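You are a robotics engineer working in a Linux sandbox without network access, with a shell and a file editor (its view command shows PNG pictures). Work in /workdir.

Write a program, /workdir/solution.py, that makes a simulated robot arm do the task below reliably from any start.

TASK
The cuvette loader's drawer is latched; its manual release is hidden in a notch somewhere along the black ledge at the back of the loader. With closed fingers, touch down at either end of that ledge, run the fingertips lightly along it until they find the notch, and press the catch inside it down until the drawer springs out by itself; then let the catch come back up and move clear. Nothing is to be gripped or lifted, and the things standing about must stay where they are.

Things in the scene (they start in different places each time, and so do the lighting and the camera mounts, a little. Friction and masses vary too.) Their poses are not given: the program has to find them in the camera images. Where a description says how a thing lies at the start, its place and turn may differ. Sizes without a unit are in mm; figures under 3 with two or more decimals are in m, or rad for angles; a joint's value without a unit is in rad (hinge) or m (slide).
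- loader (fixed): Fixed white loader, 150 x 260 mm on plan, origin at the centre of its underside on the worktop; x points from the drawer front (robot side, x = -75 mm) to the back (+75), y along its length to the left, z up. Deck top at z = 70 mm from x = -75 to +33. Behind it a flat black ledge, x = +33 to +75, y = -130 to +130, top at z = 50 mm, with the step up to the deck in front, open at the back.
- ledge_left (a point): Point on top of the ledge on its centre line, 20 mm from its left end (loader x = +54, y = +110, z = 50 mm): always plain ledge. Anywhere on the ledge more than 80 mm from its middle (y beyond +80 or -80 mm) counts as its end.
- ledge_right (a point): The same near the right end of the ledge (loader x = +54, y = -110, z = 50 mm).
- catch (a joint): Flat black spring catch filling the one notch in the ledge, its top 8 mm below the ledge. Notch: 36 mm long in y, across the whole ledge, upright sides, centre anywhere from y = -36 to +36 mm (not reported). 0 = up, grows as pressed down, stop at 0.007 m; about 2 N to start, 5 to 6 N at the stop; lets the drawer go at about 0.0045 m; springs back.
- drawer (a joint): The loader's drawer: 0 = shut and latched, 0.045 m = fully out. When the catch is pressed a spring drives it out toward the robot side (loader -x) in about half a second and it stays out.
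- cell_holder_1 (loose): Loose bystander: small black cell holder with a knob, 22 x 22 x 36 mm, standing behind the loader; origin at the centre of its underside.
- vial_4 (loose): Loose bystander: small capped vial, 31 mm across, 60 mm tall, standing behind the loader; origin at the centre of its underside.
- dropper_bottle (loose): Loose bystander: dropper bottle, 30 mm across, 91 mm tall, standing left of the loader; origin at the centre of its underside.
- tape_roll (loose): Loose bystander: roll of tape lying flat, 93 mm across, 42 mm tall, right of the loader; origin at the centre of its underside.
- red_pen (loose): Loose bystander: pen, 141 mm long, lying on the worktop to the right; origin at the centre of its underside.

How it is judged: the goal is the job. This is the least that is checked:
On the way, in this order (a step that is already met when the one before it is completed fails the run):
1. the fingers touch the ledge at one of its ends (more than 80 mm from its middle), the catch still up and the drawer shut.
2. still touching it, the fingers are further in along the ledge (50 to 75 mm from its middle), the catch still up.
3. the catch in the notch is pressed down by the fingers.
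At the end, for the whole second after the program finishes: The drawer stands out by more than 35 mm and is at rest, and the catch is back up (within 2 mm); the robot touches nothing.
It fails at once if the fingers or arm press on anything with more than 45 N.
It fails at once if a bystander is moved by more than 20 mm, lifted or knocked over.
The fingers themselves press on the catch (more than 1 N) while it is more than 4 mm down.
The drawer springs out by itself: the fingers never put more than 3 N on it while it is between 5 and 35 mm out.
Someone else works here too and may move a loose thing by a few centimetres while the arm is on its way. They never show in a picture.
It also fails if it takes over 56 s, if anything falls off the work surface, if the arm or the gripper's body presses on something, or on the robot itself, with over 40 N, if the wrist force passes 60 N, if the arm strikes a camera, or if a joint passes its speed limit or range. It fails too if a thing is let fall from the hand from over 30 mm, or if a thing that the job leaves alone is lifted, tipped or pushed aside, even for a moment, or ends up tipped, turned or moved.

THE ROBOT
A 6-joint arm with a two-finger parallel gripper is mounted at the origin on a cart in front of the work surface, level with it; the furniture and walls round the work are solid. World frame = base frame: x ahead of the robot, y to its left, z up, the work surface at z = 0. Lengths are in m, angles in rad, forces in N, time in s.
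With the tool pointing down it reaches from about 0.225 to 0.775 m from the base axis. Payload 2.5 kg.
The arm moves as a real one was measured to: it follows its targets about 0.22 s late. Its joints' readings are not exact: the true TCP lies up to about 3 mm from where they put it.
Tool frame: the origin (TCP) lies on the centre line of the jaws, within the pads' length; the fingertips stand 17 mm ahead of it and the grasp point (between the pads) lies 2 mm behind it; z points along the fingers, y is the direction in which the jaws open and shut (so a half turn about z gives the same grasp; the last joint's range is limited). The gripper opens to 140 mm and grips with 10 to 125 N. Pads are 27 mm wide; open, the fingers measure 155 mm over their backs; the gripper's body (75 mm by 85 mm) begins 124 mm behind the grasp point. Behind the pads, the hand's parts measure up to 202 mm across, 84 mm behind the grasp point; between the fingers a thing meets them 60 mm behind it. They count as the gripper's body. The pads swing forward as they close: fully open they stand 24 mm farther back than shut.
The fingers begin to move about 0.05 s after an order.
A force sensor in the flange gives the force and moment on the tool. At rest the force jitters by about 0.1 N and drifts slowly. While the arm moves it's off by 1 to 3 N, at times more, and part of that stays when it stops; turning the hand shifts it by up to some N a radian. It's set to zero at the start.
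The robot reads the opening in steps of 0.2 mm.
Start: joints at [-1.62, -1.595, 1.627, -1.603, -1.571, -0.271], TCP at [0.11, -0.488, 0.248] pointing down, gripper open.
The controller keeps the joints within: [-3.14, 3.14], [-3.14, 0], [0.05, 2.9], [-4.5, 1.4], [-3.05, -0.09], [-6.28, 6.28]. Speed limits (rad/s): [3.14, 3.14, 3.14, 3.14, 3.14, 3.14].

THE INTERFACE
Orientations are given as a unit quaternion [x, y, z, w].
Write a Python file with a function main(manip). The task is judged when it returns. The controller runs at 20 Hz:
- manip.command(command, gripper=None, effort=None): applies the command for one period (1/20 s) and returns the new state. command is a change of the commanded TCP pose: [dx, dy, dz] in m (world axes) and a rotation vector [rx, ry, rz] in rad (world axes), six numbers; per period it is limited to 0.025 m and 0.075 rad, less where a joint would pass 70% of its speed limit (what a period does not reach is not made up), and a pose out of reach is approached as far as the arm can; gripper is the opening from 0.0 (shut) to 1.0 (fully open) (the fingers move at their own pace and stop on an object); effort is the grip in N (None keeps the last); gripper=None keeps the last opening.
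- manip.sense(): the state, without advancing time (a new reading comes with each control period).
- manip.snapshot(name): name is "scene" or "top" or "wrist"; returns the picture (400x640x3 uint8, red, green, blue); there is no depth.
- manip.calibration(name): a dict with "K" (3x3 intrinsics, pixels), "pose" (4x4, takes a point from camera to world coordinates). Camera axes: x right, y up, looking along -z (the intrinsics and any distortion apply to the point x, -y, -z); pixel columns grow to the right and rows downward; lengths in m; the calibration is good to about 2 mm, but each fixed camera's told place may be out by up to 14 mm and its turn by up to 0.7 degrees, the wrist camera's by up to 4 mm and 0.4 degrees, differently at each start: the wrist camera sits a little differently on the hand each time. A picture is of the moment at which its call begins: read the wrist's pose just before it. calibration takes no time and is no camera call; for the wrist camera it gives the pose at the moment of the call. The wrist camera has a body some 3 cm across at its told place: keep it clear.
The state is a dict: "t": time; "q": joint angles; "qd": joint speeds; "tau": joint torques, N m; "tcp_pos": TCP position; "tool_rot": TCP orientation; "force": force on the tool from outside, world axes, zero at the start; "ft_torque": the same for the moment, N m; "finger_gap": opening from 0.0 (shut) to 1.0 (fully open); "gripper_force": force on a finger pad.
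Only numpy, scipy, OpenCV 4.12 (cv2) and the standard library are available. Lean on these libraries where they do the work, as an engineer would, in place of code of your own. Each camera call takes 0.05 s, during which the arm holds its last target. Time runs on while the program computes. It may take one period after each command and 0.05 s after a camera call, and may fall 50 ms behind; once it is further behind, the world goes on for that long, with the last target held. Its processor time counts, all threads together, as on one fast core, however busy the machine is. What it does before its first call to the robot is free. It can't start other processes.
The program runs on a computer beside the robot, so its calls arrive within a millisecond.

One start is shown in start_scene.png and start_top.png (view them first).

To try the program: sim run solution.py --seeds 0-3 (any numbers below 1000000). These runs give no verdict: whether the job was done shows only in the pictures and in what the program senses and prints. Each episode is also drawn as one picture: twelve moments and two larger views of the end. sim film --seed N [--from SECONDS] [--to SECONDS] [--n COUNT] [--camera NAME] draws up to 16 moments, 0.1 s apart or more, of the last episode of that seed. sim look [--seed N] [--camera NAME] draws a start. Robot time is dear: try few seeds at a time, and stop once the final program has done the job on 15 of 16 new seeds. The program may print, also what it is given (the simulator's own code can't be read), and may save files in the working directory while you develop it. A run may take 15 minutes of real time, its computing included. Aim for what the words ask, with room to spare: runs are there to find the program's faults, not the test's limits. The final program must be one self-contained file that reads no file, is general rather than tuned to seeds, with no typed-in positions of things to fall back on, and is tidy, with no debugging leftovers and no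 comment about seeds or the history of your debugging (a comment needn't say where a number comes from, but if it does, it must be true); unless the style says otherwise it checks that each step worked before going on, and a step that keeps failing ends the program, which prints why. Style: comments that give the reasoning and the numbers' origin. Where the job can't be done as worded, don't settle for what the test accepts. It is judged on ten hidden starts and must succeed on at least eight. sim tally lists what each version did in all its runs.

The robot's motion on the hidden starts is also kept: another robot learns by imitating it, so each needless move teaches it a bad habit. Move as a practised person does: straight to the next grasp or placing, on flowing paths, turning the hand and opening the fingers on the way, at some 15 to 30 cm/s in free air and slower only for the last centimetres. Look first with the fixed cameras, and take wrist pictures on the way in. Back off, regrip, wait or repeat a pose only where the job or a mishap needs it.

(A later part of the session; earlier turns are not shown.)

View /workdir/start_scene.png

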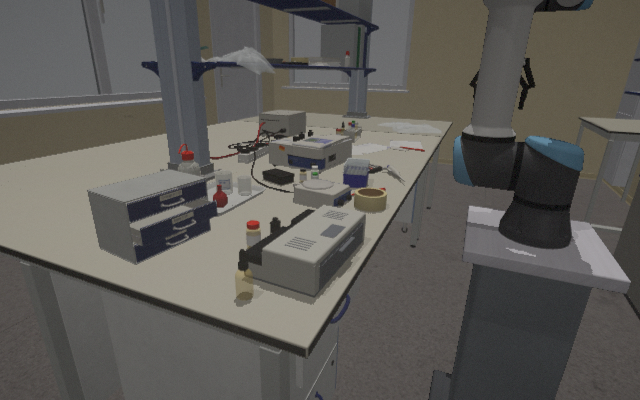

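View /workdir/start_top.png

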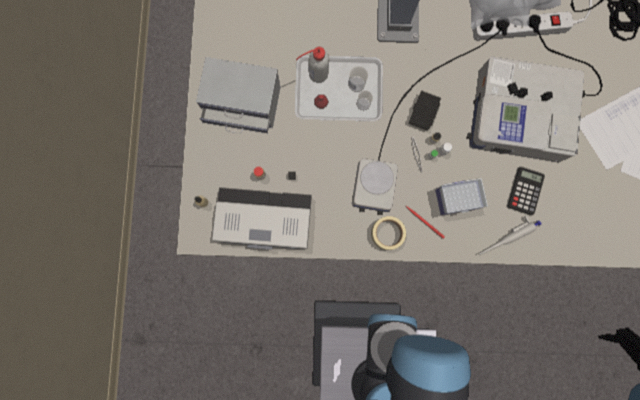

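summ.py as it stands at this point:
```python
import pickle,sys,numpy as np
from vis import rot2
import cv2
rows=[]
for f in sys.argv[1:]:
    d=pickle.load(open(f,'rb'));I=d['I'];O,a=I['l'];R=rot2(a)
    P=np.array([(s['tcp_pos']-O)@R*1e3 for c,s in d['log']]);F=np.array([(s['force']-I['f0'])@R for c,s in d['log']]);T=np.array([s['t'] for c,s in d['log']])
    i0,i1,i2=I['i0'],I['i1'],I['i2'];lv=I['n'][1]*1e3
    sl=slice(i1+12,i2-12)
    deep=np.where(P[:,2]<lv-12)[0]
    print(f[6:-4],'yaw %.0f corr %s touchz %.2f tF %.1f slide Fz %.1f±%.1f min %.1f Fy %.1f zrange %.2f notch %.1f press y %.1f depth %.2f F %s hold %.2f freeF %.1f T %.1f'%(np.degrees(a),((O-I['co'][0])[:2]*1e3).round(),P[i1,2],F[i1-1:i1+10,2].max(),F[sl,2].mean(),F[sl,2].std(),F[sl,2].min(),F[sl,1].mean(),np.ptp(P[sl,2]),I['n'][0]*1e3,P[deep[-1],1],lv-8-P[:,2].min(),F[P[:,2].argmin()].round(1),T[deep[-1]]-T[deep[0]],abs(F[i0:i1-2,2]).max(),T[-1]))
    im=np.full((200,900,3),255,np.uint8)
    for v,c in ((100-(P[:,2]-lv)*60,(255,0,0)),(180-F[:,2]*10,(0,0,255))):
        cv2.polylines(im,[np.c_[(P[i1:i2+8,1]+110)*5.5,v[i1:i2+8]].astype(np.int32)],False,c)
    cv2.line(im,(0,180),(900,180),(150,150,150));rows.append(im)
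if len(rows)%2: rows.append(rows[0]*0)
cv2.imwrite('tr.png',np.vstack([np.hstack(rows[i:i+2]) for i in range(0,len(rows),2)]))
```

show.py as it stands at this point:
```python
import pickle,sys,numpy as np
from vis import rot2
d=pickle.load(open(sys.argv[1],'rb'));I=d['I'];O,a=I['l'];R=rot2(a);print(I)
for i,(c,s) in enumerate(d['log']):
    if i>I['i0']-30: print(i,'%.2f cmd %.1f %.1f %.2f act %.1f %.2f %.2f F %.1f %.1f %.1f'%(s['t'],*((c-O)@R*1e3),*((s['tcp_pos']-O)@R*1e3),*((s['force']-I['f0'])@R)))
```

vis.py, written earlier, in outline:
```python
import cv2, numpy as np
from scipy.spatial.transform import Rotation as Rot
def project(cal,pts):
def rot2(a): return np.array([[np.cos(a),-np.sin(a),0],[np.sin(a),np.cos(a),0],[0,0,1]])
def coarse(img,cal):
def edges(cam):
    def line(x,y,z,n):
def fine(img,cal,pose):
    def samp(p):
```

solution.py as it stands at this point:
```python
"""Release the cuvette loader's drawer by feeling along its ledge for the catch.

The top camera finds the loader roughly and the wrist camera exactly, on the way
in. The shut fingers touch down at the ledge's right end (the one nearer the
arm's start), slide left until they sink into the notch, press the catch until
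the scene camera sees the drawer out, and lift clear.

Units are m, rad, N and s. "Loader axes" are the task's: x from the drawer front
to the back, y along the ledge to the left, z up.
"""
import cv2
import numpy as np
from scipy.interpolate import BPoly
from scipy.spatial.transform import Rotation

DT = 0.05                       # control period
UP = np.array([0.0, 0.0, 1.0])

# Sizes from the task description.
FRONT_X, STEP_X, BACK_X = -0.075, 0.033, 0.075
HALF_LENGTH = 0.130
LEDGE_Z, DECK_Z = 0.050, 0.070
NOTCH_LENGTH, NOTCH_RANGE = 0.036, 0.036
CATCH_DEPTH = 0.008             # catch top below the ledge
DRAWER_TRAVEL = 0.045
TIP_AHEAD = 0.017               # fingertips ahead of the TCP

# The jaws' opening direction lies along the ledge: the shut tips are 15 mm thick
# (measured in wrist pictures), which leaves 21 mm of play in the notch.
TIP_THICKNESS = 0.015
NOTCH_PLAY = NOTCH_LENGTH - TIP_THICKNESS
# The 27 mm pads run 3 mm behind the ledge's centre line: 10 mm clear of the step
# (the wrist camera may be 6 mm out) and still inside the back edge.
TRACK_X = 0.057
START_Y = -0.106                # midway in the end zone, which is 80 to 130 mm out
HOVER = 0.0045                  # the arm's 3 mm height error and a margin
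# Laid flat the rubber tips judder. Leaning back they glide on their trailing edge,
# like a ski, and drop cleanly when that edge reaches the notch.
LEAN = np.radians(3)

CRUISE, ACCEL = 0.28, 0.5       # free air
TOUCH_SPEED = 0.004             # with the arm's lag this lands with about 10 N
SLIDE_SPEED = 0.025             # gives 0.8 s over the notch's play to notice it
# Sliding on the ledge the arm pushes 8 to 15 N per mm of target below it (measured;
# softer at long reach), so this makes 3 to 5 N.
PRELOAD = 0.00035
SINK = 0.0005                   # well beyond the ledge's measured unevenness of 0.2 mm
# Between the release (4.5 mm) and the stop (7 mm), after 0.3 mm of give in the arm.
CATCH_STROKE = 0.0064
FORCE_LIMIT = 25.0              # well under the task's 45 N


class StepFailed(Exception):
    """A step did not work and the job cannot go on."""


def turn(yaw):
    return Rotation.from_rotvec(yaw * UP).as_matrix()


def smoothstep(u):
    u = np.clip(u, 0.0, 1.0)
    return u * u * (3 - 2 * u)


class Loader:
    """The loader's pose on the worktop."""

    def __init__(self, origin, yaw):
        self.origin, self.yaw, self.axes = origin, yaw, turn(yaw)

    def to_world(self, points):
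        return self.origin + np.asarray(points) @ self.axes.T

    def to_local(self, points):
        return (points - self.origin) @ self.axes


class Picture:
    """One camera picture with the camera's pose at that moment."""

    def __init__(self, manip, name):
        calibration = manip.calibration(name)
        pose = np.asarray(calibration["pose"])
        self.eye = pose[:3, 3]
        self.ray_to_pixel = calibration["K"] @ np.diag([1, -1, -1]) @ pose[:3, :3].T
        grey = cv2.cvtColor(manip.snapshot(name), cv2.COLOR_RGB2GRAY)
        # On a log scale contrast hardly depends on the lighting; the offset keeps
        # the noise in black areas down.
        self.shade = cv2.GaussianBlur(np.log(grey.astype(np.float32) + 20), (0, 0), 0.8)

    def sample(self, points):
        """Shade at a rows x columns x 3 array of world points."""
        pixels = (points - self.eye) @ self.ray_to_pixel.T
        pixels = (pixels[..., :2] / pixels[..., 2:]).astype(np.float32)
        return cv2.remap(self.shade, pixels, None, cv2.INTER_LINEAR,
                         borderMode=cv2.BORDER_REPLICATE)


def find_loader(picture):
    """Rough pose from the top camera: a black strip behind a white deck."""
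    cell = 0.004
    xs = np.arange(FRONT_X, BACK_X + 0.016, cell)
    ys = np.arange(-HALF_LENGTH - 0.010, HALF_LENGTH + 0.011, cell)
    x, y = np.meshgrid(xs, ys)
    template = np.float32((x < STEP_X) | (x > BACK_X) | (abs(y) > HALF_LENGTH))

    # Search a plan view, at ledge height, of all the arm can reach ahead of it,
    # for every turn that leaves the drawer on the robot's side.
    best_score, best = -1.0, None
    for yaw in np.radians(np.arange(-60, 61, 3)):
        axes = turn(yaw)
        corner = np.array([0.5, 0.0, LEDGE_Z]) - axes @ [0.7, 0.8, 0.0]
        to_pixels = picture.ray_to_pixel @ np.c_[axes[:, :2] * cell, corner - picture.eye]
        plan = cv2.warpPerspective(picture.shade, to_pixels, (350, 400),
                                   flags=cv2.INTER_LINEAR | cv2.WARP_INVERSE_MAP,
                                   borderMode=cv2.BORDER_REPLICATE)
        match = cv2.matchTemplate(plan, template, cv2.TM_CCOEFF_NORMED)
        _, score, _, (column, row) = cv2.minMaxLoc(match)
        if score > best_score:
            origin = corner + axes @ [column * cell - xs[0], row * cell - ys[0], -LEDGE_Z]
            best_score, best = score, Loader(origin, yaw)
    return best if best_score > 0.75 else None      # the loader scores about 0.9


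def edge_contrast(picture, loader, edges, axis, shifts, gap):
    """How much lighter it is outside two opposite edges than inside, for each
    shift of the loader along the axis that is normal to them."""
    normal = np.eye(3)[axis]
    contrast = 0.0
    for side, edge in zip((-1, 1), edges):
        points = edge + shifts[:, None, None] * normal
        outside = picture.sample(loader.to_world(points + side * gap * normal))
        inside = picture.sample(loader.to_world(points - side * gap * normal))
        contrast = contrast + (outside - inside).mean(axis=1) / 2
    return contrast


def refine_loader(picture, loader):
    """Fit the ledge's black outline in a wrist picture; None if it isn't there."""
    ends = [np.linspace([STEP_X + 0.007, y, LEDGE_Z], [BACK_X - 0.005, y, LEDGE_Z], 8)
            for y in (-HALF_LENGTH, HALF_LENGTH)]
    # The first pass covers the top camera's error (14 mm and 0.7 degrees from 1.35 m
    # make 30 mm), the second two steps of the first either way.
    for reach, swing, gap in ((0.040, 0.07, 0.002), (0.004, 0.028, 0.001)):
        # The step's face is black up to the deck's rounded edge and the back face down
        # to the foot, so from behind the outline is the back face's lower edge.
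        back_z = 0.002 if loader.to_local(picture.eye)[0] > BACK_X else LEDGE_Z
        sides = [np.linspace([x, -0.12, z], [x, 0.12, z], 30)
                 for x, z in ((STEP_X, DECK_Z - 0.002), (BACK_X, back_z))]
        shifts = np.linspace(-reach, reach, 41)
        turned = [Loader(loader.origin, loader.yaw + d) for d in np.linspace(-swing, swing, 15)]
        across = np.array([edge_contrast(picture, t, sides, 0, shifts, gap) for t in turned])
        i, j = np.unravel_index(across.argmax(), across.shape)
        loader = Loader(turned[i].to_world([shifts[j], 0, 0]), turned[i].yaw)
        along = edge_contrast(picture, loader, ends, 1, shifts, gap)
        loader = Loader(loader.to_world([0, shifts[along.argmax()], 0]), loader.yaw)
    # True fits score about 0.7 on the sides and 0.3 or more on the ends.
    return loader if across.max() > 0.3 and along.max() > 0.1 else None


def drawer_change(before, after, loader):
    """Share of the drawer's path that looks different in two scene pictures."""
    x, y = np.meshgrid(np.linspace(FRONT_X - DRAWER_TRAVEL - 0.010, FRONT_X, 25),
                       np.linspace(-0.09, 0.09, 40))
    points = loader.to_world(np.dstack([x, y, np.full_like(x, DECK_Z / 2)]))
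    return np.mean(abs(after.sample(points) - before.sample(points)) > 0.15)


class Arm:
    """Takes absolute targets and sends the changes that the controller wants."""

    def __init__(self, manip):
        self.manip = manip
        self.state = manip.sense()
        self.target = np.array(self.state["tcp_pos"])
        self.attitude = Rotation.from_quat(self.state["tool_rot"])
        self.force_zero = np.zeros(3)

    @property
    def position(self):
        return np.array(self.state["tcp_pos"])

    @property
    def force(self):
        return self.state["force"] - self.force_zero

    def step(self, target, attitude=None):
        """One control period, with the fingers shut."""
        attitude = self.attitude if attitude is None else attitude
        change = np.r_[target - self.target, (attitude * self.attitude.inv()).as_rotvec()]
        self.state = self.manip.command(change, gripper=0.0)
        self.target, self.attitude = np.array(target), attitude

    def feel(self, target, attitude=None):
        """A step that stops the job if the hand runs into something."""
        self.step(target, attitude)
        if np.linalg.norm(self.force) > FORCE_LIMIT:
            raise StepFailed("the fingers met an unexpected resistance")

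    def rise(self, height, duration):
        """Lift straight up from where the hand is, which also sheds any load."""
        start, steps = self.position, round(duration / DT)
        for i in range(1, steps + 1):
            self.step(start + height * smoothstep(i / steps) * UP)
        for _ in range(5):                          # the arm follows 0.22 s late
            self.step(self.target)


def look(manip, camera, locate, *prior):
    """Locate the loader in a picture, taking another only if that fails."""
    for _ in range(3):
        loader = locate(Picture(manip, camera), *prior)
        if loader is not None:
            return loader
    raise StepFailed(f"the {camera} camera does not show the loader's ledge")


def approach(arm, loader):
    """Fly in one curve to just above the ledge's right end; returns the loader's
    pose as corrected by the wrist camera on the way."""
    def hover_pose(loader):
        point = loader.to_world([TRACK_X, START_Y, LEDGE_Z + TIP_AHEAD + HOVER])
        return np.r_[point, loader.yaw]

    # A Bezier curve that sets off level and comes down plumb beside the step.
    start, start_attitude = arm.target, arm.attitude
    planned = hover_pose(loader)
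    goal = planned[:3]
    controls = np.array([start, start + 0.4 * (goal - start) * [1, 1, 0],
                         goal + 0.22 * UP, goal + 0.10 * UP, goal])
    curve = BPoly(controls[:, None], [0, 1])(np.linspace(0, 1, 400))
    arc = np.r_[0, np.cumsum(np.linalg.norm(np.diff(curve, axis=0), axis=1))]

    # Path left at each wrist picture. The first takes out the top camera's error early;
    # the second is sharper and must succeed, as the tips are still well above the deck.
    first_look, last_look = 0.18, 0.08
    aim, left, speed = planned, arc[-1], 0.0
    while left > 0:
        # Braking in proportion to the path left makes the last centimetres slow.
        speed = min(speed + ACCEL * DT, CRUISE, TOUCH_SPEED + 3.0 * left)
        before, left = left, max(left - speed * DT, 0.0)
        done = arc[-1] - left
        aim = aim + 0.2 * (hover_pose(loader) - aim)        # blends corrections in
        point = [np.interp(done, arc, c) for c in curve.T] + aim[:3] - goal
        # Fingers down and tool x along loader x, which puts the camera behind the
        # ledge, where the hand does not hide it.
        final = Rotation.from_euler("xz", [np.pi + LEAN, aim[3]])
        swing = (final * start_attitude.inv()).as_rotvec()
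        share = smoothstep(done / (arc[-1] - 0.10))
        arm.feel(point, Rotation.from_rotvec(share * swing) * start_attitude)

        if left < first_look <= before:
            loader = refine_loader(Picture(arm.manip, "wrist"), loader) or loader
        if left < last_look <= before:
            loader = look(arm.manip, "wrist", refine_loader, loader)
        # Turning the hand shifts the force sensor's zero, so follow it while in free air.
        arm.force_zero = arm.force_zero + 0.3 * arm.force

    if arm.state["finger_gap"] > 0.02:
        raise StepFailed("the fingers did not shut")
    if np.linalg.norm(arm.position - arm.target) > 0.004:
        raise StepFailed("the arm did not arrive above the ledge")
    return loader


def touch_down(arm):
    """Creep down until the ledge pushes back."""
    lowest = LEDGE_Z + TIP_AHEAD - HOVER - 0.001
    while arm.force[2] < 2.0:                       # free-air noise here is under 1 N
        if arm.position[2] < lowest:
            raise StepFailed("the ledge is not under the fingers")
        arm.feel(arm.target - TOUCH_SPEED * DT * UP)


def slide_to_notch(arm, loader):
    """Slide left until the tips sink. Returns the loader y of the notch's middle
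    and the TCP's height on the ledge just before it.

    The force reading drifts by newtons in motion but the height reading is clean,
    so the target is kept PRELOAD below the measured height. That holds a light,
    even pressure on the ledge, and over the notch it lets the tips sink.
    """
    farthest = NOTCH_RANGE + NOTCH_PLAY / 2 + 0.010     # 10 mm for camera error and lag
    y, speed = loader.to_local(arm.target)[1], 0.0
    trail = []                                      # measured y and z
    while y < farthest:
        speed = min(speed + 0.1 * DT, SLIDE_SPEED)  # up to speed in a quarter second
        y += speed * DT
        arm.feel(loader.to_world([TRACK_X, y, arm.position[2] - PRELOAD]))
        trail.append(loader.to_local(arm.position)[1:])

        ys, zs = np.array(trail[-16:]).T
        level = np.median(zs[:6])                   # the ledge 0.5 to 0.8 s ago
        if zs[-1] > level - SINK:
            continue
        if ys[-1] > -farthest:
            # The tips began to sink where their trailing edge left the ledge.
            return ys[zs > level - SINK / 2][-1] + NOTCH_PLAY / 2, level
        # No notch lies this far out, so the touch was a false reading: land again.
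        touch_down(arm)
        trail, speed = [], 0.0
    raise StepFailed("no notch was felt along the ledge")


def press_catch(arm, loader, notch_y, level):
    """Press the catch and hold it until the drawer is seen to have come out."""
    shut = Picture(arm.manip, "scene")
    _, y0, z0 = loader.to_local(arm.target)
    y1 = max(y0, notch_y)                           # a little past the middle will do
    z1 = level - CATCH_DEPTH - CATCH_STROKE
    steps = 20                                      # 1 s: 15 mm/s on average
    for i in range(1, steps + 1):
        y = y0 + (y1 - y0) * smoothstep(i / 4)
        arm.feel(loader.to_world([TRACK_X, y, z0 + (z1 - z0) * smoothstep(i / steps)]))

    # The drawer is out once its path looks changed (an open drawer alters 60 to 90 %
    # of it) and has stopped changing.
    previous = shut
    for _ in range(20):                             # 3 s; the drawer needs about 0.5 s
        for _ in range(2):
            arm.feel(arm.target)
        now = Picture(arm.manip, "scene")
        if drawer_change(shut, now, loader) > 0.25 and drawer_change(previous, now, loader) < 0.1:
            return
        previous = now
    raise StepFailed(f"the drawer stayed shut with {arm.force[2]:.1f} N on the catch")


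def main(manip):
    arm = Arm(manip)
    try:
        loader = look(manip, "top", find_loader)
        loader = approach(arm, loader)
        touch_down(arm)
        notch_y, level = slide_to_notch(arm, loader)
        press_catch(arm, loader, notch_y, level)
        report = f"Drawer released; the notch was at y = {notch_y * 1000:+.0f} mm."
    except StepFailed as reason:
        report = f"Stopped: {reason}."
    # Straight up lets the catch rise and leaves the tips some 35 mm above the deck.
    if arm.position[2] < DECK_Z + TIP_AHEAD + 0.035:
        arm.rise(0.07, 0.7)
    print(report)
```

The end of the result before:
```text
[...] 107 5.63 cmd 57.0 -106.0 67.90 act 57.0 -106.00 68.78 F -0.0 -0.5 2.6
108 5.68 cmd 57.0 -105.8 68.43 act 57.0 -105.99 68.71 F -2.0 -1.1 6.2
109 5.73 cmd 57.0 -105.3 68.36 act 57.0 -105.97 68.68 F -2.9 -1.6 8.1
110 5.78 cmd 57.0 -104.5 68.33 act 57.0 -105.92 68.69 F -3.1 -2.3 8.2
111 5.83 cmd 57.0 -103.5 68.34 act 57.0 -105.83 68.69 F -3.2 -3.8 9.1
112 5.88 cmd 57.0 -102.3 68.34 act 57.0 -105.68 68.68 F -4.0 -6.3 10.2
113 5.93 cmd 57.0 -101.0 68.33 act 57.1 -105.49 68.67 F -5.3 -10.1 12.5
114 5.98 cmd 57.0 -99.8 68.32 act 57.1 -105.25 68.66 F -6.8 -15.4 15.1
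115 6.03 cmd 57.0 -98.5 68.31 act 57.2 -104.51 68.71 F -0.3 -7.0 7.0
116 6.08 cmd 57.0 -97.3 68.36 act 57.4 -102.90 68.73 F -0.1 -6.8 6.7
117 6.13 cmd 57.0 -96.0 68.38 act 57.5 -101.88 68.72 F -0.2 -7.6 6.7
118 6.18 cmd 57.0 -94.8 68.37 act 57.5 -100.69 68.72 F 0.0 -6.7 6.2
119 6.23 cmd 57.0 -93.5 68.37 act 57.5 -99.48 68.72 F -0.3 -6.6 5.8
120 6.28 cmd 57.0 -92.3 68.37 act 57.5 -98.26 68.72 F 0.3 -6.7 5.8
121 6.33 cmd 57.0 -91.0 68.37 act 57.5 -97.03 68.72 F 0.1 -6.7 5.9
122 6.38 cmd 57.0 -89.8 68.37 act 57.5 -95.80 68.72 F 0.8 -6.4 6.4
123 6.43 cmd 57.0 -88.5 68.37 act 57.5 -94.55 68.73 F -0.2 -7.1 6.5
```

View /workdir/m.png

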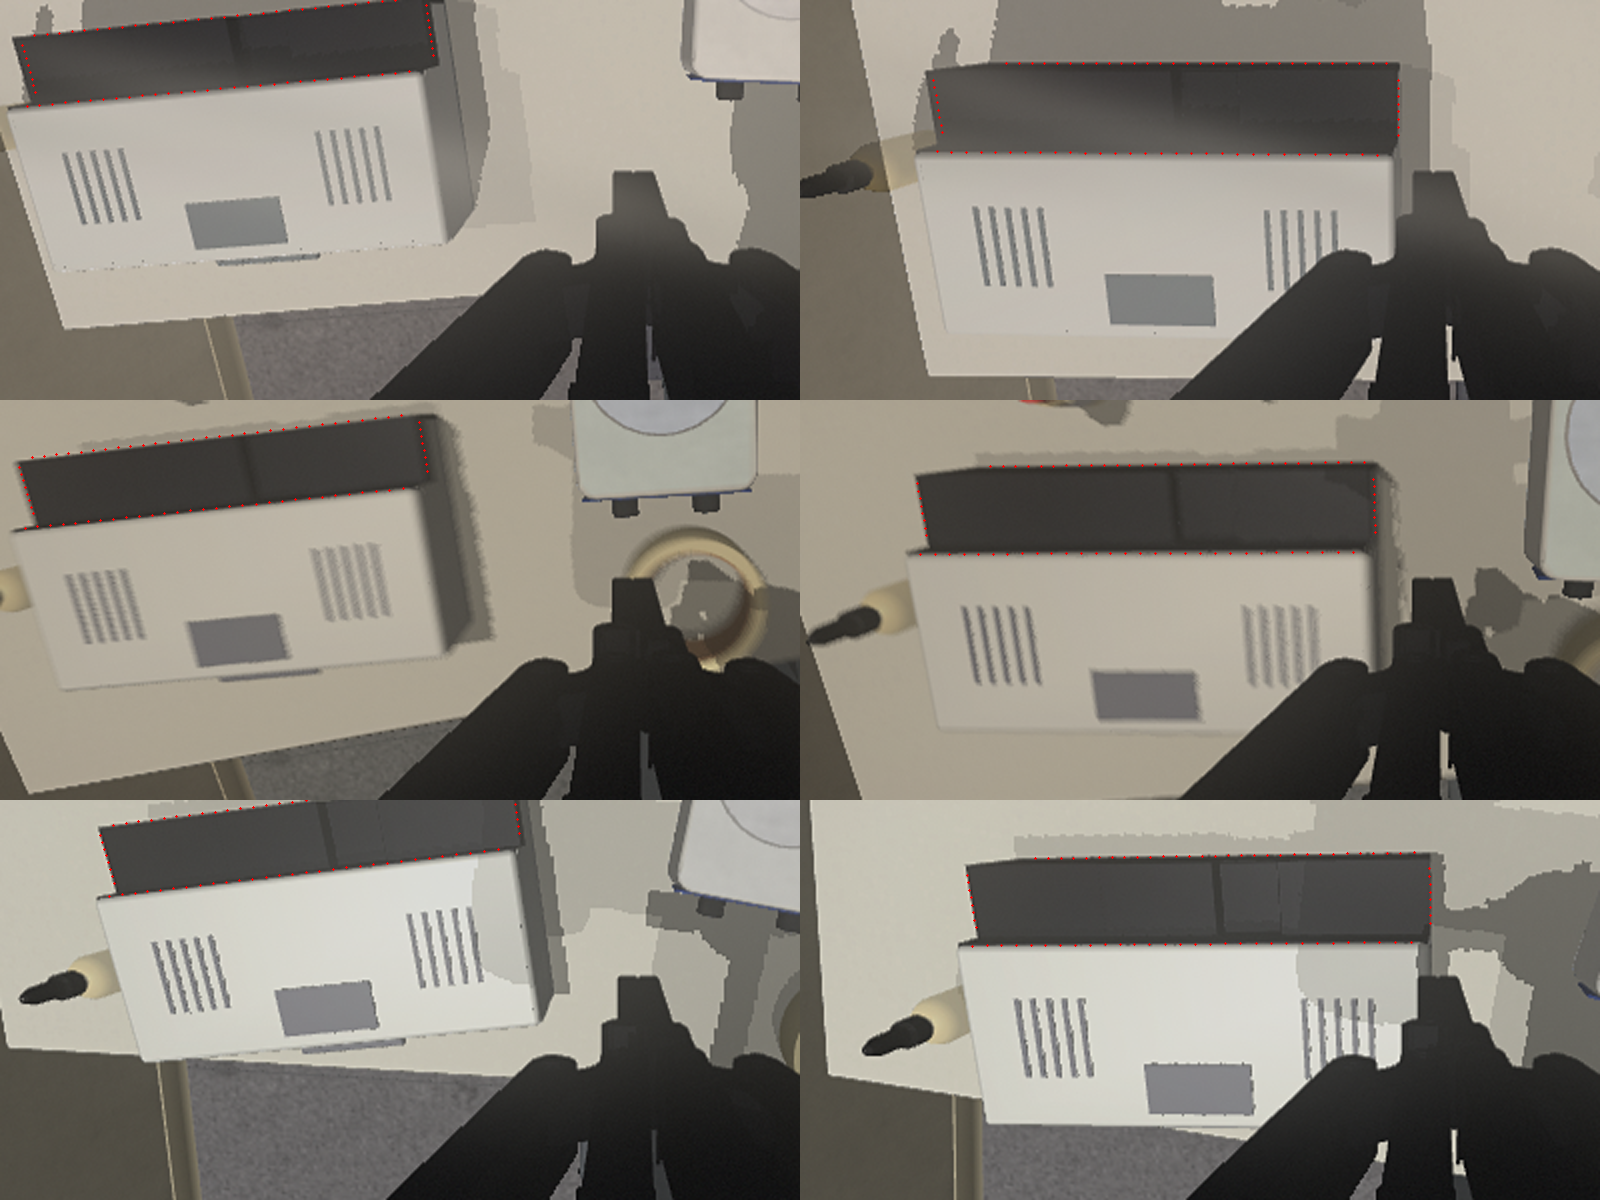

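```bash
cd /workdir; python3 - <<'E'
s=open('solution.py').read()
def rep(a,b):
    global s
    assert s.count(a)==1,a
    s=s.replace(a,b)
rep('''    shift of the loader along the axis that is normal to them."""''','''    shift of the loader along the axis that is normal to them. The square root makes
    two fair edges count for more than one strong one, such as a shadow's."""''')
rep('''        contrast = contrast + (outside - inside).mean(axis=1) / 2
    return contrast
''','''        contrast = contrast + np.sqrt((outside - inside).mean(axis=1).clip(0)) / 2
    return contrast ** 2
''')
rep("((0.040, 0.07, 0.002), (0.004, 0.028, 0.001))","((0.040, 0.07, 0.003), (0.004, 0.028, 0.0015))")
rep('''    # True fits score about 0.7 on the sides and 0.3 or more on the ends.
    return loader if across.max() > 0.3 and along.max() > 0.1 else None
''','''    # True fits score over 0.4 on the sides and 0.15 on the ends, even in glare or blur.
    return loader if across.max() > 0.25 and along.max() > 0.06 else None
''')
rep('''    y, speed = loader.to_local(arm.target)[1], 0.0
''','''    y = landed_at = loader.to_local(arm.target)[1]
    speed = 0.0
''')
rep('''        arm.feel(loader.to_world([TRACK_X, y, arm.position[2] - PRELOAD]))
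''','''        # Rubber at rest wedges when dragged, so the load stays low until it is gliding.
        preload = PRELOAD * np.clip((y - landed_at) / 0.012, 0.25, 1.0)
        arm.feel(loader.to_world([TRACK_X, y, arm.position[2] - preload]))
''')
rep("        trail, speed = [], 0.0\n","        trail, landed_at, speed = [], y, 0.0\n")
rep("speed = min(speed + 0.1 * DT, SLIDE_SPEED)  # up to speed in a quarter second","speed = min(speed + 0.06 * DT, SLIDE_SPEED)     # up to speed in 0.4 s")
rep("FORCE_LIMIT = 25.0              # well under the task's 45 N","FORCE_LIMIT = 30.0              # well under the task's 45 N")
rep("so this makes 3 to 5 N","so this makes 3 to 6 N");rep("pushes 8 to 15 N","pushes 8 to 17 N")
rep("alters 60 to 90 %","alters 50 to 95 %")
open('solution.py','w').write(s)
E
sed -i 's/g==0.001/g==0.0015/' harness.txt
cat > off.py <<'E'
import pickle,glob,numpy as np,cv2,solution as S
class M:
    def __init__(s,im,c): s.im,s.c=im,c
    def calibration(s,n): return s.c
    def snapshot(s,n): return s.im
ec=S.edge_contrast;sc=[[],[]]
def e(p,l,ed,ax,sh,g):
    r=ec(p,l,ed,ax,sh,g)
    if g<.002: sc[ax].append(r.max())
    return r
S.edge_contrast=e
def fit(p,l):
    sc[0].clear();sc[1].clear();r=S.refine_loader(p,l);return r,max(sc[0]),max(sc[1])
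rng=np.random.default_rng(0)
for f in sorted(glob.glob('d/run_*')):
    d=pickle.load(open(f,'rb'));O,a=d['I']['l']
    for n,t,im,c in [p for p in d['pics'] if p[0]=='wrist']:
        out=''
        for deg in (0,1):
            if deg: im=cv2.blur((im*.8+30).astype(np.uint8),(4,3))
            p=S.Picture(M(im,c),'w');E=[];A=[];bad=0
            for k in range(20):
                l,x,y=fit(p,S.Loader(O+np.r_[rng.uniform(-.027,.027,2),0],a+rng.uniform(-.05,.05)));A.append((x,y))
                if l is None: bad+=1;continue
                E.append(abs(S.Loader(O,a).to_local(l.to_world([[.057,-.106,0],[.057,.04,0]]))-[[.057,-.106,0],[.057,.04,0]]).max(0)[:2])
            out+=' | err %s score %s rej %d'%((np.max(E,0)*1e3).round(1) if E else None,np.min(A,0).round(2),bad)
        fa=[fit(p,S.Loader(O+dd,a)) for dd in np.array([[.1,0,0],[-.1,0,0],[0,-.3,0],[.15,-.2,0]])]
        print(f[6:12],out,'false acc',sum(x[0] is not None for x in fa))
E
python3 off.py; python3 - <<'E'
import pickle,glob,solution as S,cv2
from off import M
E
```

```text
0.4376  | err [0.6 0.5] score [0.8  0.23] rej 0 | err [0.7 3. ] score [0.47 0.18] rej 0 false acc 0
0.4376  | err [0.5 0.7] score [0.78 0.49] rej 0 | err [0.5 1.7] score [0.47 0.33] rej 0 false acc 0
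0.4387  | err [1.4 1.6] score [1.03 0.26] rej 0 | err [1.6 2.5] score [0.59 0.18] rej 0 false acc 0
0.4387  | err [0.5 0.3] score [1.21 0.75] rej 0 | err [0.5 1.1] score [0.65 0.42] rej 0 false acc 0
0.4478  | err [1.  0.4] score [1.05 0.25] rej 0 | err [1.1 3.5] score [0.6  0.19] rej 0 false acc 0
0.4478  | err [0.5 1.4] score [1.18 0.54] rej 0 | err [0.6 2.2] score [0.64 0.39] rej 0 false acc 0
0.4641  | err [1.4 1.7] score [0.64 0.2 ] rej 0 | err [1.5 2.4] score [0.41 0.14] rej 0 false acc 0
0.4641  | err [0.5 0.1] score [0.7  0.49] rej 0 | err [0.6 1.1] score [0.44 0.26] rej 0 false acc 0
0.4830  | err [0.4 6.1] score [0.51 0.17] rej 0 | err [0.6 4.9] score [0.32 0.08] rej 0 false acc 0
0.4830  | err [0.3 1.8] score [0.45 0.14] rej 0 | err [0.4 1.8] score [0.28 0.13] rej 0 false acc 0
0.4964  | err [1.3 0.9] score [0.65 0.2 ] rej 0 | err [1.4 1.8] score [0.4  0.12] rej 0 false acc 0
0.4964  | err [0.6 0.4] score [0.6  0.38] rej 0 | err [0.5 1.3] score [0.38 0.22] rej 0 false acc 0
0.5040  | err [1.2 2.2] score [0.95 0.74] rej 0 | err [1.3 3.3] score [0.53 0.34] rej 0 false acc 0
0.5040  | err [0.3 0.2] score [1.09 0.64] rej 0 | err [0.4 0.9] score [0.61 0.29] rej 0 false acc 0
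0.5430  | err [1.6 1.6] score [0.99 0.26] rej 0 | err [1.9 2.3] score [0.58 0.17] rej 0 false acc 0
0.5430  | err [0.5 0.5] score [1.16 0.63] rej 0 | err [0.6 1.3] score [0.64 0.34] rej 0 false acc 0
0.4376  | err [0.6 0.5] score [0.8  0.23] rej 0 | err [0.7 3. ] score [0.47 0.18] rej 0 false acc 0
0.4376  | err [0.5 0.7] score [0.78 0.49] rej 0 | err [0.5 1.7] score [0.47 0.33] rej 0 false acc 0
0.4387  | err [1.4 1.6] score [1.03 0.26] rej 0 | err [1.6 2.5] score [0.59 0.18] rej 0 false acc 0
0.4387  | err [0.5 0.3] score [1.21 0.75] rej 0 | err [0.5 1.1] score [0.65 0.42] rej 0 false acc 0
0.4478  | err [1.  0.4] score [1.05 0.25] rej 0 | err [1.1 3.5] score [0.6  0.19] rej 0 false acc 0
0.4478  | err [0.5 1.4] score [1.18 0.54] rej 0 | err [0.6 2.2] score [0.64 0.39] rej 0 false acc 0
0.4641  | err [1.4 1.7] score [0.64 0.2 ] rej 0 | err [1.5 2.4] score [0.41 0.14] rej 0 false acc 0
0.4641  | err [0.5 0.1] score [0.7  0.49] rej 0 | err [0.6 1.1] score [0.44 0.26] rej 0 false acc 0
0.4830  | err [0.4 6.1] score [0.51 0.17] rej 0 | err [0.6 4.9] score [0.32 0.08] rej 0 false acc 0
0.4830  | err [0.3 1.8] score [0.45 0.14] rej 0 | err [0.4 1.8] score [0.28 0.13] rej 0 false acc 0
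0.4964  | err [1.3 0.9] score [0.65 0.2 ] rej 0 | err [1.4 1.8] score [0.4  0.12] rej 0 false acc 0
0.4964  | err [0.6 0.4] score [0.6  0.38] rej 0 | err [0.5 1.3] score [0.38 0.22] rej 0 false acc 0
0.5040  | err [1.2 2.2] score [0.95 0.74] rej 0 | err [1.3 3.3] score [0.53 0.34] rej 0 false acc 0
0.5040  | err [0.3 0.2] score [1.09 0.64] rej 0 | err [0.4 0.9] score [0.61 0.29] rej 0 false acc 0
0.5430  | err [1.6 1.6] score [0.99 0.26] rej 0 | err [1.9 2.3] score [0.58 0.17] rej 0 false acc 0
0.5430  | err [0.5 0.5] score [1.16 0.63] rej 0 | err [0.6 1.3] score [0.64 0.34] rej 0 false acc 0
```

```bash
cd /workdir; python3 - <<'E'
s=open('solution.py').read()
def rep(a,b):
    global s
    assert s.count(a)==1,a
    s=s.replace(a,b)
rep("over 0.4 on the sides and 0.15 on the ends","over 0.4 on the sides and 0.1 on the ends")
rep("across.max() > 0.25 and along.max() > 0.06","across.max() > 0.2 and along.max() > 0.05")
rep("the second is sharper and must succeed, as the tips are still well above the deck.","the second, with the tips still well above the deck, is sharper and must succeed.")
rep("Laid flat the rubber tips judder","Laid flat the fingertips judder")
rep("# Rubber at rest wedges when dragged, so the load stays low until it is gliding.","# Tips at rest stick and dig in when dragged, so the load stays low until they glide.")
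open('solution.py','w').write(s)
E
python3 off.py | grep -vc "rej 0.*rej 0 false acc 0"; cat solution.py harness.txt > t.py; rm d/run_*; sim run t.py --seeds 104| grep -v drawn;  python3 summ.py d/run_*; python3 show.py d/run_* | sed -n '46,68p'
```

```text
0
seed 104: ran (14.73 s, 0.08 s of it while the program computed)
  peaks (forces smoothed over 0.04 s; joint_speed as a share of its limit): {'wrist_N': 9.72, 'joint_speed': 0.28}
  printed:
    fit 0.80 0.24; fit 0.79 0.49; Drawer released; the notch was at y = +19 mm.
    d/run_0.4376_0.3541.pkl [0.48, 0.48, 0.83, 0.68, 0.8, 0.1]
1 run
0.4376_0.3541 yaw -9 corr [12.  0.] touchz 68.71 tF 7.5 slide Fz 5.7±0.7 min 3.2 Fy -6.5 zrange 0.21 notch 19.4 press y 20.7 depth 6.02 F [-0.7 -1.1  4.1] hold 0.65 freeF 0.7 T 13.3
105 5.53 cmd 57.0 -106.0 68.30 act 57.0 -106.00 69.17 F 0.3 -0.3 0.2
106 5.58 cmd 57.0 -106.0 68.10 act 57.0 -106.00 68.97 F 0.3 -0.1 0.1
107 5.63 cmd 57.0 -106.0 67.90 act 57.0 -106.00 68.77 F -0.0 -0.4 2.6
108 5.68 cmd 57.0 -105.8 68.68 act 57.0 -105.99 68.71 F -2.0 -1.1 6.2
109 5.73 cmd 57.0 -105.5 68.62 act 57.0 -105.97 68.69 F -2.7 -1.4 7.5
110 5.78 cmd 57.0 -105.1 68.60 act 57.0 -105.94 68.72 F -2.4 -1.6 6.4
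111 5.83 cmd 57.0 -104.5 68.63 act 57.0 -105.88 68.73 F -2.0 -2.3 6.1
112 5.88 cmd 57.0 -103.7 68.65 act 57.0 -105.78 68.74 F -2.2 -3.4 6.0
113 5.93 cmd 57.0 -102.8 68.64 act 57.0 -105.65 68.74 F -2.8 -5.5 6.7
114 5.98 cmd 57.0 -101.8 68.62 act 57.0 -105.48 68.74 F -1.9 -6.4 5.9
115 6.03 cmd 57.0 -100.6 68.58 act 57.2 -104.61 68.79 F 0.6 -2.2 2.4
116 6.08 cmd 57.0 -99.3 68.60 act 57.2 -103.84 68.78 F 0.4 -3.2 3.2
117 6.13 cmd 57.0 -98.1 68.55 act 57.2 -103.00 68.78 F 0.3 -3.2 2.7
118 6.18 cmd 57.0 -96.8 68.51 act 57.2 -102.03 68.77 F 0.1 -3.2 2.9
119 6.23 cmd 57.0 -95.6 68.47 act 57.2 -101.00 68.77 F -0.4 -3.6 3.0
120 6.28 cmd 57.0 -94.3 68.43 act 57.3 -99.91 68.76 F 0.2 -4.2 3.4
121 6.33 cmd 57.0 -93.1 68.41 act 57.3 -98.78 68.76 F -0.0 -4.7 4.0
122 6.38 cmd 57.0 -91.8 68.41 act 57.3 -97.64 68.74 F 0.6 -4.9 5.0
123 6.43 cmd 57.0 -90.6 68.39 act 57.4 -96.47 68.74 F -0.4 -6.0 5.5
124 6.48 cmd 57.0 -89.3 68.39 act 57.4 -95.27 68.73 F -0.1 -6.0 5.6
125 6.53 cmd 57.0 -88.1 68.38 act 57.4 -94.06 68.73 F -0.4 -6.1 5.9
126 6.58 cmd 57.0 -86.8 68.38 act 57.4 -92.84 68.73 F 0.4 -6.1 6.1
127 6.63 cmd 57.0 -85.6 68.38 act 57.4 -91.61 68.73 F 0.1 -6.6 6.1
```

```bash
cd /workdir; rm d/run_*; sim run t.py --seeds 2000-2007 | grep -v "printed"; python3 summ.py d/run_*; sim run solution.py --seeds 3000-3007 | grep -v printed; python3 - <<'E'
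import glob,cv2,numpy as np
fs=sorted(glob.glob('pics/film_*_200?.png'))+sorted(glob.glob('pics/film_*_300?.png'))
t=[]
for f in fs:
    m=cv2.imread(f);x=np.hstack([cv2.resize(m[530:640,980:1130],(300,220),interpolation=cv2.INTER_CUBIC),cv2.resize(m[790:1030,730:1030],(275,220),interpolation=cv2.INTER_AREA)])
    cv2.putText(x,f[-8:-4],(4,18),0,.6,(0,255,255));t.append(x)
t+= [t[0]*0]*2
cv2.imwrite('m.png',np.vstack([np.hstack(t[i:i+3]) for i in range(0,18,3)]))
E
```

View /workdir/m.png

```text
seed 2000: ran (13.45 s, 0.15 s of it while the program computed)
  peaks (forces smoothed over 0.04 s; joint_speed as a share of its limit): {'wrist_N': 10.2, 'joint_speed': 0.26}
    fit 0.63 0.21; fit 0.55 0.25; Drawer released; the notch was at y = -17 mm.
    d/run_0.4510_0.2880.pkl [0.56, 0.56, 0.68, 0.65, 0.7, 0.36, 0.71, 0.0]
seed 2001: ran (13.49 s, 0.14 s of it while the program computed)
  peaks (forces smoothed over 0.04 s; joint_speed as a share of its limit): {'wrist_N': 6.57, 'joint_speed': 0.25}
    fit 0.87 0.46; fit 0.86 0.97; Drawer released; the notch was at y = -16 mm.
    d/run_0.4738_0.2725.pkl [0.44, 0.44, 0.55, 0.58, 0.61, 0.43, 0.61, 0.0]
seed 2002: ran (12.96 s, 0.11 s of it while the program computed)
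  peaks (forces smoothed over 0.04 s; joint_speed as a share of its limit): {'wrist_N': 7.43, 'joint_speed': 0.25}
    fit 1.08 0.26; fit 1.11 0.88; Drawer released; the notch was at y = -28 mm.
    d/run_0.5110_0.3060.pkl [0.37, 0.37, 0.77, 0.54, 0.83, 0.16, 0.83, 0.0]
seed 2003: ran (12.97 s, 0.12 s of it while the program computed)
  peaks (forces smoothed over 0.04 s; joint_speed as a share of its limit): {'wrist_N': 6.61, 'joint_speed': 0.26}
    fit 0.72 0.27; fit 0.80 0.75; Drawer released; the notch was at y = -28 mm.
    d/run_0.4481_0.3161.pkl [0.58, 0.58, 0.65, 0.63, 0.6, 0.54, 0.6, 0.0]
seed 2004: ran (12.92 s, 0.12 s of it while the program computed)
  peaks (forces smoothed over 0.04 s; joint_speed as a share of its limit): {'wrist_N': 6.65, 'joint_speed': 0.26}
    fit 1.01 0.43; fit 1.19 0.81; Drawer released; the notch was at y = -34 mm.
    d/run_0.4877_0.3679.pkl [0.72, 0.72, 0.69, 0.68, 0.66, 0.42, 0.66, 0.0]
seed 2005: ran (14.61 s, 0.16 s of it while the program computed)
  peaks (forces smoothed over 0.04 s; joint_speed as a share of its limit): {'wrist_N': 6.53, 'joint_speed': 0.24}
    fit 0.92 0.45; fit 1.19 0.84; Drawer released; the notch was at y = +11 mm.
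    d/run_0.5005_0.2714.pkl [0.53, 0.53, 0.57, 0.64, 0.54, 0.33, 0.53, 0.0]
seed 2006: ran (15.43 s, 0.13 s of it while the program computed)
  peaks (forces smoothed over 0.04 s; joint_speed as a share of its limit): {'wrist_N': 6.71, 'joint_speed': 0.25}
    fit 1.03 0.22; fit 1.23 0.22; Drawer released; the notch was at y = +28 mm.
    d/run_0.5244_0.3312.pkl [0.53, 0.53, 0.85, 0.78, 0.83, 0.21, 0.82, 0.0]
seed 2007: ran (14.77 s, 0.12 s of it while the program computed)
  peaks (forces smoothed over 0.04 s; joint_speed as a share of its limit): {'wrist_N': 6.7, 'joint_speed': 0.27}
    fit 1.15 0.68; fit 1.26 0.97; Drawer released; the notch was at y = +12 mm.
    d/run_0.4640_0.3626.pkl [0.66, 0.66, 0.88, 0.82, 0.85, 0.4, 0.85, 0.0]
seed 2000 drawn, picture: /workdir/pics/film_32_2000.png
seed 2001 drawn, picture: /workdir/pics/film_32_2001.png
seed 2002 drawn, picture: /workdir/pics/film_32_2002.png
seed 2003 drawn, picture: /workdir/pics/film_32_2003.png
seed 2004 drawn, picture: /workdir/pics/film_32_2004.png
seed 2005 drawn, picture: /workdir/pics/film_32_2005.png
seed 2006 drawn, picture: /workdir/pics/film_32_2006.png
seed 2007 drawn, picture: /workdir/pics/film_32_2007.png
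8 run
0.4481_0.3161 yaw 13 corr [ 4. -3.] touchz 68.74 tF 6.6 slide Fz 3.4±0.5 min 1.8 Fy -3.7 zrange 0.03 notch -28.4 press y -28.4 depth 6.07 F [-0.8 -0.6  4.7] hold 0.80 freeF 0.9 T 11.6
0.4510_0.2880 yaw 1 corr [-6. -8.] touchz 68.64 tF 9.7 slide Fz 3.9±0.8 min -0.3 Fy -3.9 zrange 0.22 notch -16.9 press y -15.6 depth 6.09 F [-1.7 -0.1  4.7] hold 0.80 freeF 0.4 T 12.1
0.4640_0.3626 yaw 4 corr [-4. -7.] touchz 68.74 tF 6.8 slide Fz 3.8±0.7 min 0.2 Fy -4.3 zrange 0.21 notch 11.8 press y 13.2 depth 6.04 F [-0.7 -0.2  4.4] hold 0.80 freeF 0.8 T 13.4
0.4738_0.2725 yaw 12 corr [-5. -9.] touchz 68.72 tF 6.9 slide Fz 3.0±0.7 min -0.5 Fy -3.5 zrange 0.22 notch -15.6 press y -14.4 depth 6.08 F [-0.7 -0.2  4.7] hold 0.80 freeF 0.4 T 12.1
0.4877_0.3679 yaw 5 corr [-3. -9.] touchz 68.75 tF 6.4 slide Fz 3.3±0.4 min 2.4 Fy -4.0 zrange 0.03 notch -34.5 press y -34.4 depth 6.05 F [-0.9 -0.7  4.3] hold 0.80 freeF 0.5 T 11.5
0.5005_0.2714 yaw 10 corr [ -5. -10.] touchz 68.74 tF 6.4 slide Fz 3.0±0.7 min -0.8 Fy -3.2 zrange 0.22 notch 10.7 press y 11.9 depth 6.05 F [-0.6 -0.1  4.3] hold 0.80 freeF 0.5 T 13.2
0.5110_0.3060 yaw -8 corr [ -5. -14.] touchz 68.73 tF 6.8 slide Fz 4.2±0.9 min -0.4 Fy -5.1 zrange 0.07 notch -28.5 press y -28.1 depth 6.07 F [-0.8 -0.7  4.2] hold 0.80 freeF 0.8 T 11.6
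0.5244_0.3312 yaw -3 corr [-25.   6.] touchz 68.75 tF 6.6 slide Fz 3.7±0.7 min -0.8 Fy -4.1 zrange 0.21 notch 28.2 press y 29.4 depth 6.01 F [-0.9 -0.3  4.3] hold 0.80 freeF 0.4 T 14.0
seed 3000: ran (13.23 s, 0.13 s of it while the program computed)
  peaks (forces smoothed over 0.04 s; joint_speed as a share of its limit): {'wrist_N': 7.21, 'joint_speed': 0.25}
    Drawer released; the notch was at y = -19 mm.
seed 3001: ran (14.6 s, 0.1 s of it while the program computed)
  peaks (forces smoothed over 0.04 s; joint_speed as a share of its limit): {'wrist_N': 6.64, 'joint_speed': 0.25}
    Drawer released; the notch was at y = +14 mm.
seed 3002: ran (15.02 s, 0.12 s of it while the program computed)
  peaks (forces smoothed over 0.04 s; joint_speed as a share of its limit): {'wrist_N': 10.8, 'joint_speed': 0.26}
    Drawer released; the notch was at y = +29 mm.
seed 3003: ran (14.78 s, 0.13 s of it while the program computed)
  peaks (forces smoothed over 0.04 s; joint_speed as a share of its limit): {'wrist_N': 6.72, 'joint_speed': 0.26}
    Drawer released; the notch was at y = +16 mm.
seed 3004: ran (12.95 s, 0.1 s of it while the program computed)
  peaks (forces smoothed over 0.04 s; joint_speed as a share of its limit): {'wrist_N': 6.64, 'joint_speed': 0.25}
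    Drawer released; the notch was at y = -27 mm.
seed 3005: ran (15.15 s, 0.1 s of it while the program computed)
  peaks (forces smoothed over 0.04 s; joint_speed as a share of its limit): {'wrist_N': 6.66, 'joint_speed': 0.26}
    Drawer released; the notch was at y = +24 mm.
seed 3006: ran (13.87 s, 0.12 s of it while the program computed)
  peaks (forces smoothed over 0.04 s; joint_speed as a share of its limit): {'wrist_N': 8.63, 'joint_speed': 0.28}
    Drawer released; the notch was at y = -6 mm.
seed 3007: ran (14.68 s, 0.13 s of it while the program computed)
  peaks (forces smoothed over 0.04 s; joint_speed as a share of its limit): {'wrist_N': 6.73, 'joint_speed': 0.26}
    Drawer released; the notch was at y = +14 mm.
seed 3000 drawn, picture: /workdir/pics/film_40_3000.png
seed 3001 drawn, picture: /workdir/pics/film_40_3001.png
seed 3002 drawn, picture: /workdir/pics/film_40_3002.png
seed 3003 drawn, picture: /workdir/pics/film_40_3003.png
seed 3004 drawn, picture: /workdir/pics/film_40_3004.png
seed 3005 drawn, picture: /workdir/pics/film_40_3005.png
seed 3006 drawn, picture: /workdir/pics/film_40_3006.png
seed 3007 drawn, picture: /workdir/pics/film_40_3007.png
8 run
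```

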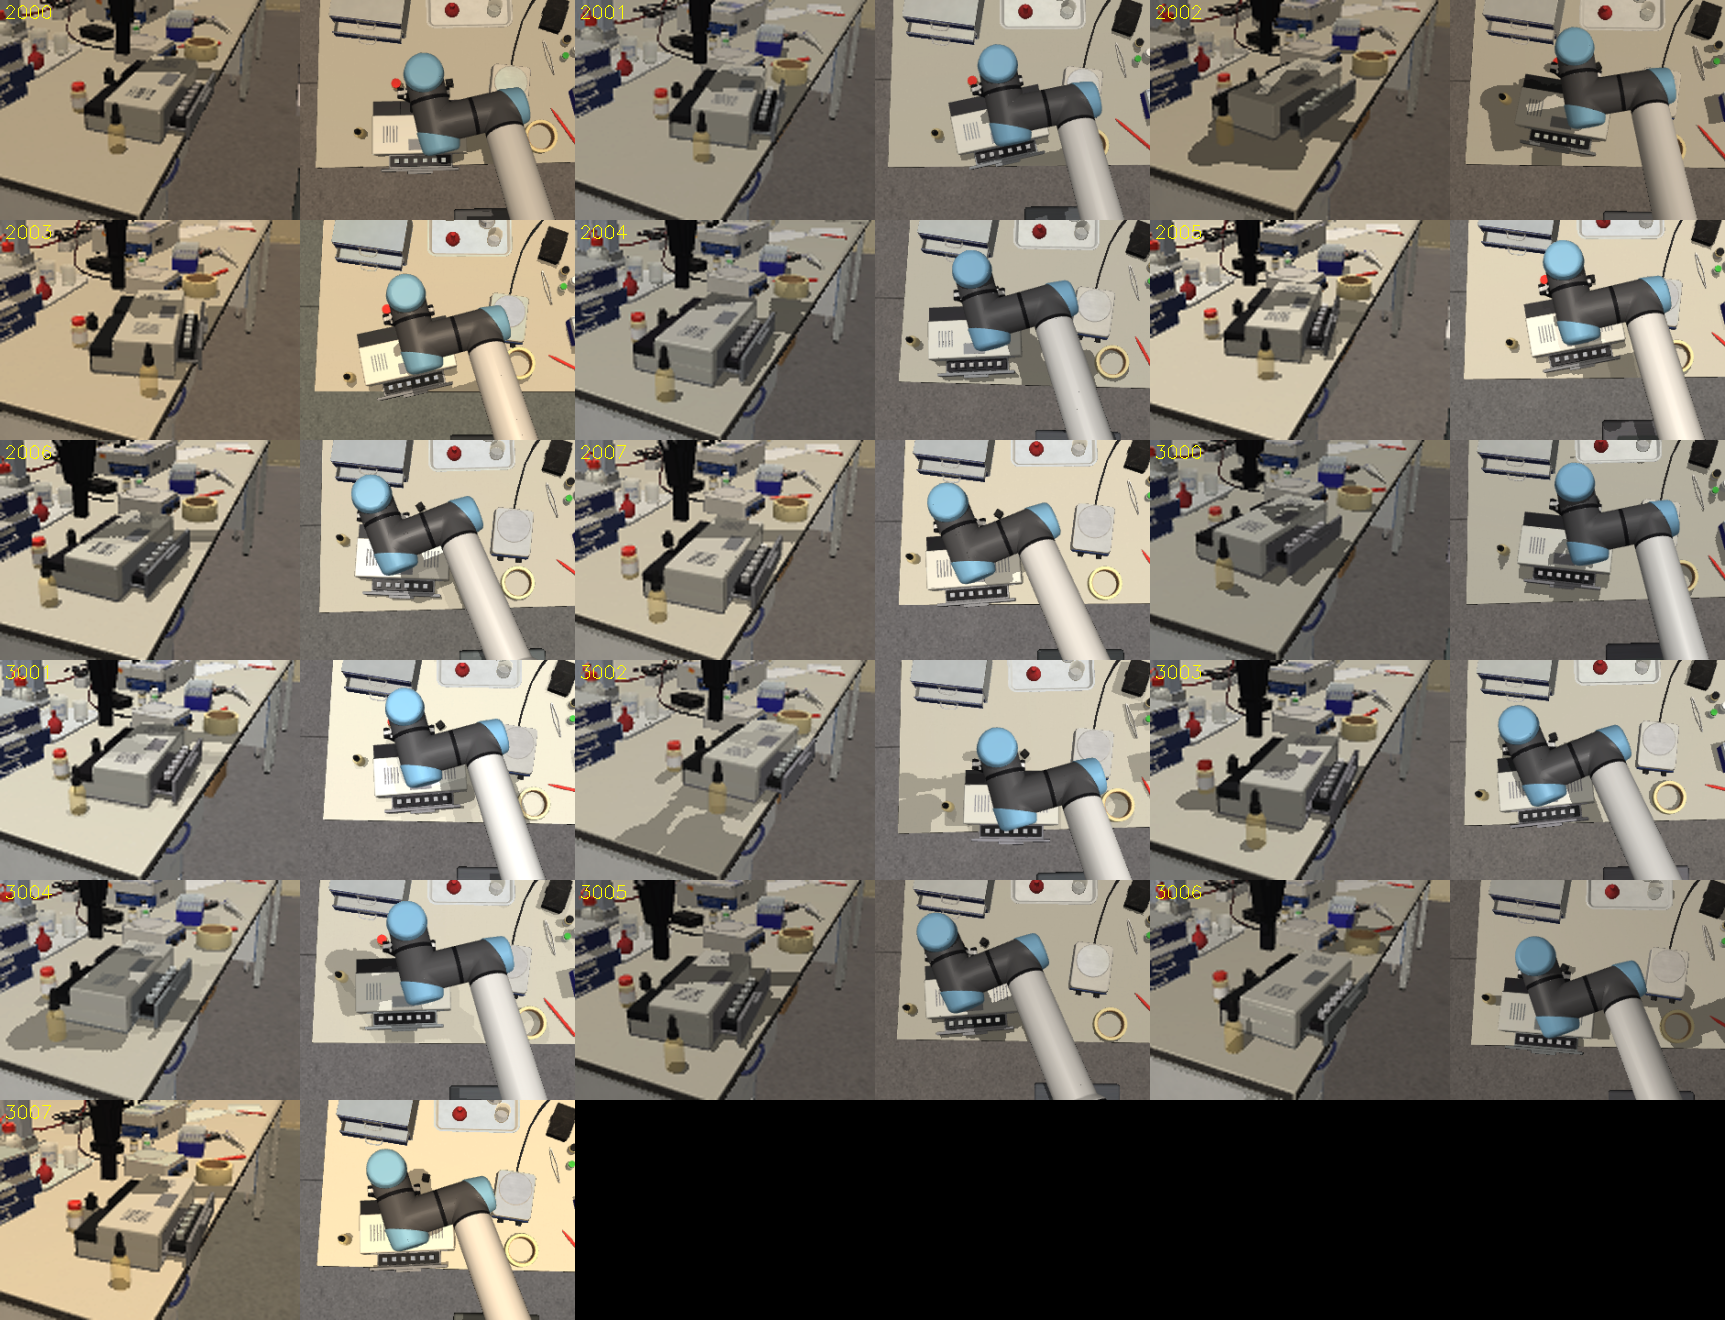

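```bash
cd /workdir; python3 - <<'E'
import pickle,glob,numpy as np
from vis import rot2
for f in sorted(glob.glob('d/run_*')):
    d=pickle.load(open(f,'rb'));I=d['I'];O,a=I['l'];R=rot2(a)
    L=d['log'][I['i1']:I['i2']]
    y=np.array([((s['tcp_pos']-O)@R)[1]*1e3 for c,s in L]);F=np.array([(s['force']-I['f0'])[2] for c,s in L])
    on=y<I['n'][0]*1e3-15
    print('min Fz end zone %.1f, 80..55 %.1f; samples <1 N at y'%(F[y<-80].min(),F[(y>-80)&(y<-55)].min()),y[on&(F<1)].round())
E
sim tally | tail -25; sed -n '/^def main/,$p' solution.py; awk 'length>100' solution.py
```

```text
min Fz end zone 1.5, 80..55 3.0; samples <1 N at y [-49.]
min Fz end zone 1.7, 80..55 3.7; samples <1 N at y [-48.]
min Fz end zone 1.6, 80..55 3.7; samples <1 N at y [-42.]
min Fz end zone 1.5, 80..55 2.4; samples <1 N at y [-51.]
min Fz end zone 1.8, 80..55 2.9; samples <1 N at y []
min Fz end zone 1.4, 80..55 2.9; samples <1 N at y [-44.]
min Fz end zone 2.0, 80..55 3.7; samples <1 N at y [-49.]
min Fz end zone 1.5, 80..55 3.3; samples <1 N at y [-53.]
version 1, grab.py: 4 runs, on seeds 0-3; peak wrist force 0 N, highest fall 0 mm, largest shift of a thing to be left alone 0 mm
version 2, ex1.py: 3 runs, on seeds 0-2; peak wrist force 1 N, highest fall 0 mm, largest shift of a thing to be left alone 0 mm
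version 3, ex2.py: 1 runs, on seeds 0; peak wrist force 26 N, highest fall 0 mm, largest shift of a thing to be left alone 0 mm
version 4, t.py: 1 runs, on seeds 0; peak wrist force 15 N, highest fall 0 mm, largest shift of a thing to be left alone 0 mm
version 5, ex3.py: 1 runs, on seeds 0; peak wrist force 17 N, highest fall 0 mm, largest shift of a thing to be left alone 0 mm
version 6, t.py: 4 runs, on seeds 1-4; peak wrist force 14 N, highest fall 0 mm, largest shift of a thing to be left alone 0 mm
version 7, t2.py: 1 runs, on seeds 6; peak wrist force 11 N, highest fall 0 mm, largest shift of a thing to be left alone 0 mm
version 8, t.py: 8 runs, on seeds 100-107; peak wrist force 22 N, highest fall 0 mm, largest shift of a thing to be left alone 0 mm
version 9, t.py: 9 runs, on seeds 104,2000-2007; peak wrist force 10 N, highest fall 0 mm, largest shift of a thing to be left alone 0 mm
version 10, solution.py as it stands: 8 runs, on seeds 3000-3007; peak wrist force 11 N, highest fall 0 mm, largest shift of a thing to be left alone 0 mm
def main(manip):
    arm = Arm(manip)
    try:
        loader = look(manip, "top", find_loader)
        loader = approach(arm, loader)
        touch_down(arm)
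        notch_y, level = slide_to_notch(arm, loader)
        press_catch(arm, loader, notch_y, level)
        report = f"Drawer released; the notch was at y = {notch_y * 1000:+.0f} mm."
    except StepFailed as reason:
        report = f"Stopped: {reason}."
    # Straight up lets the catch rise and leaves the tips some 35 mm above the deck.
    if arm.position[2] < DECK_Z + TIP_AHEAD + 0.035:
        arm.rise(0.07, 0.7)
    print(report)
```

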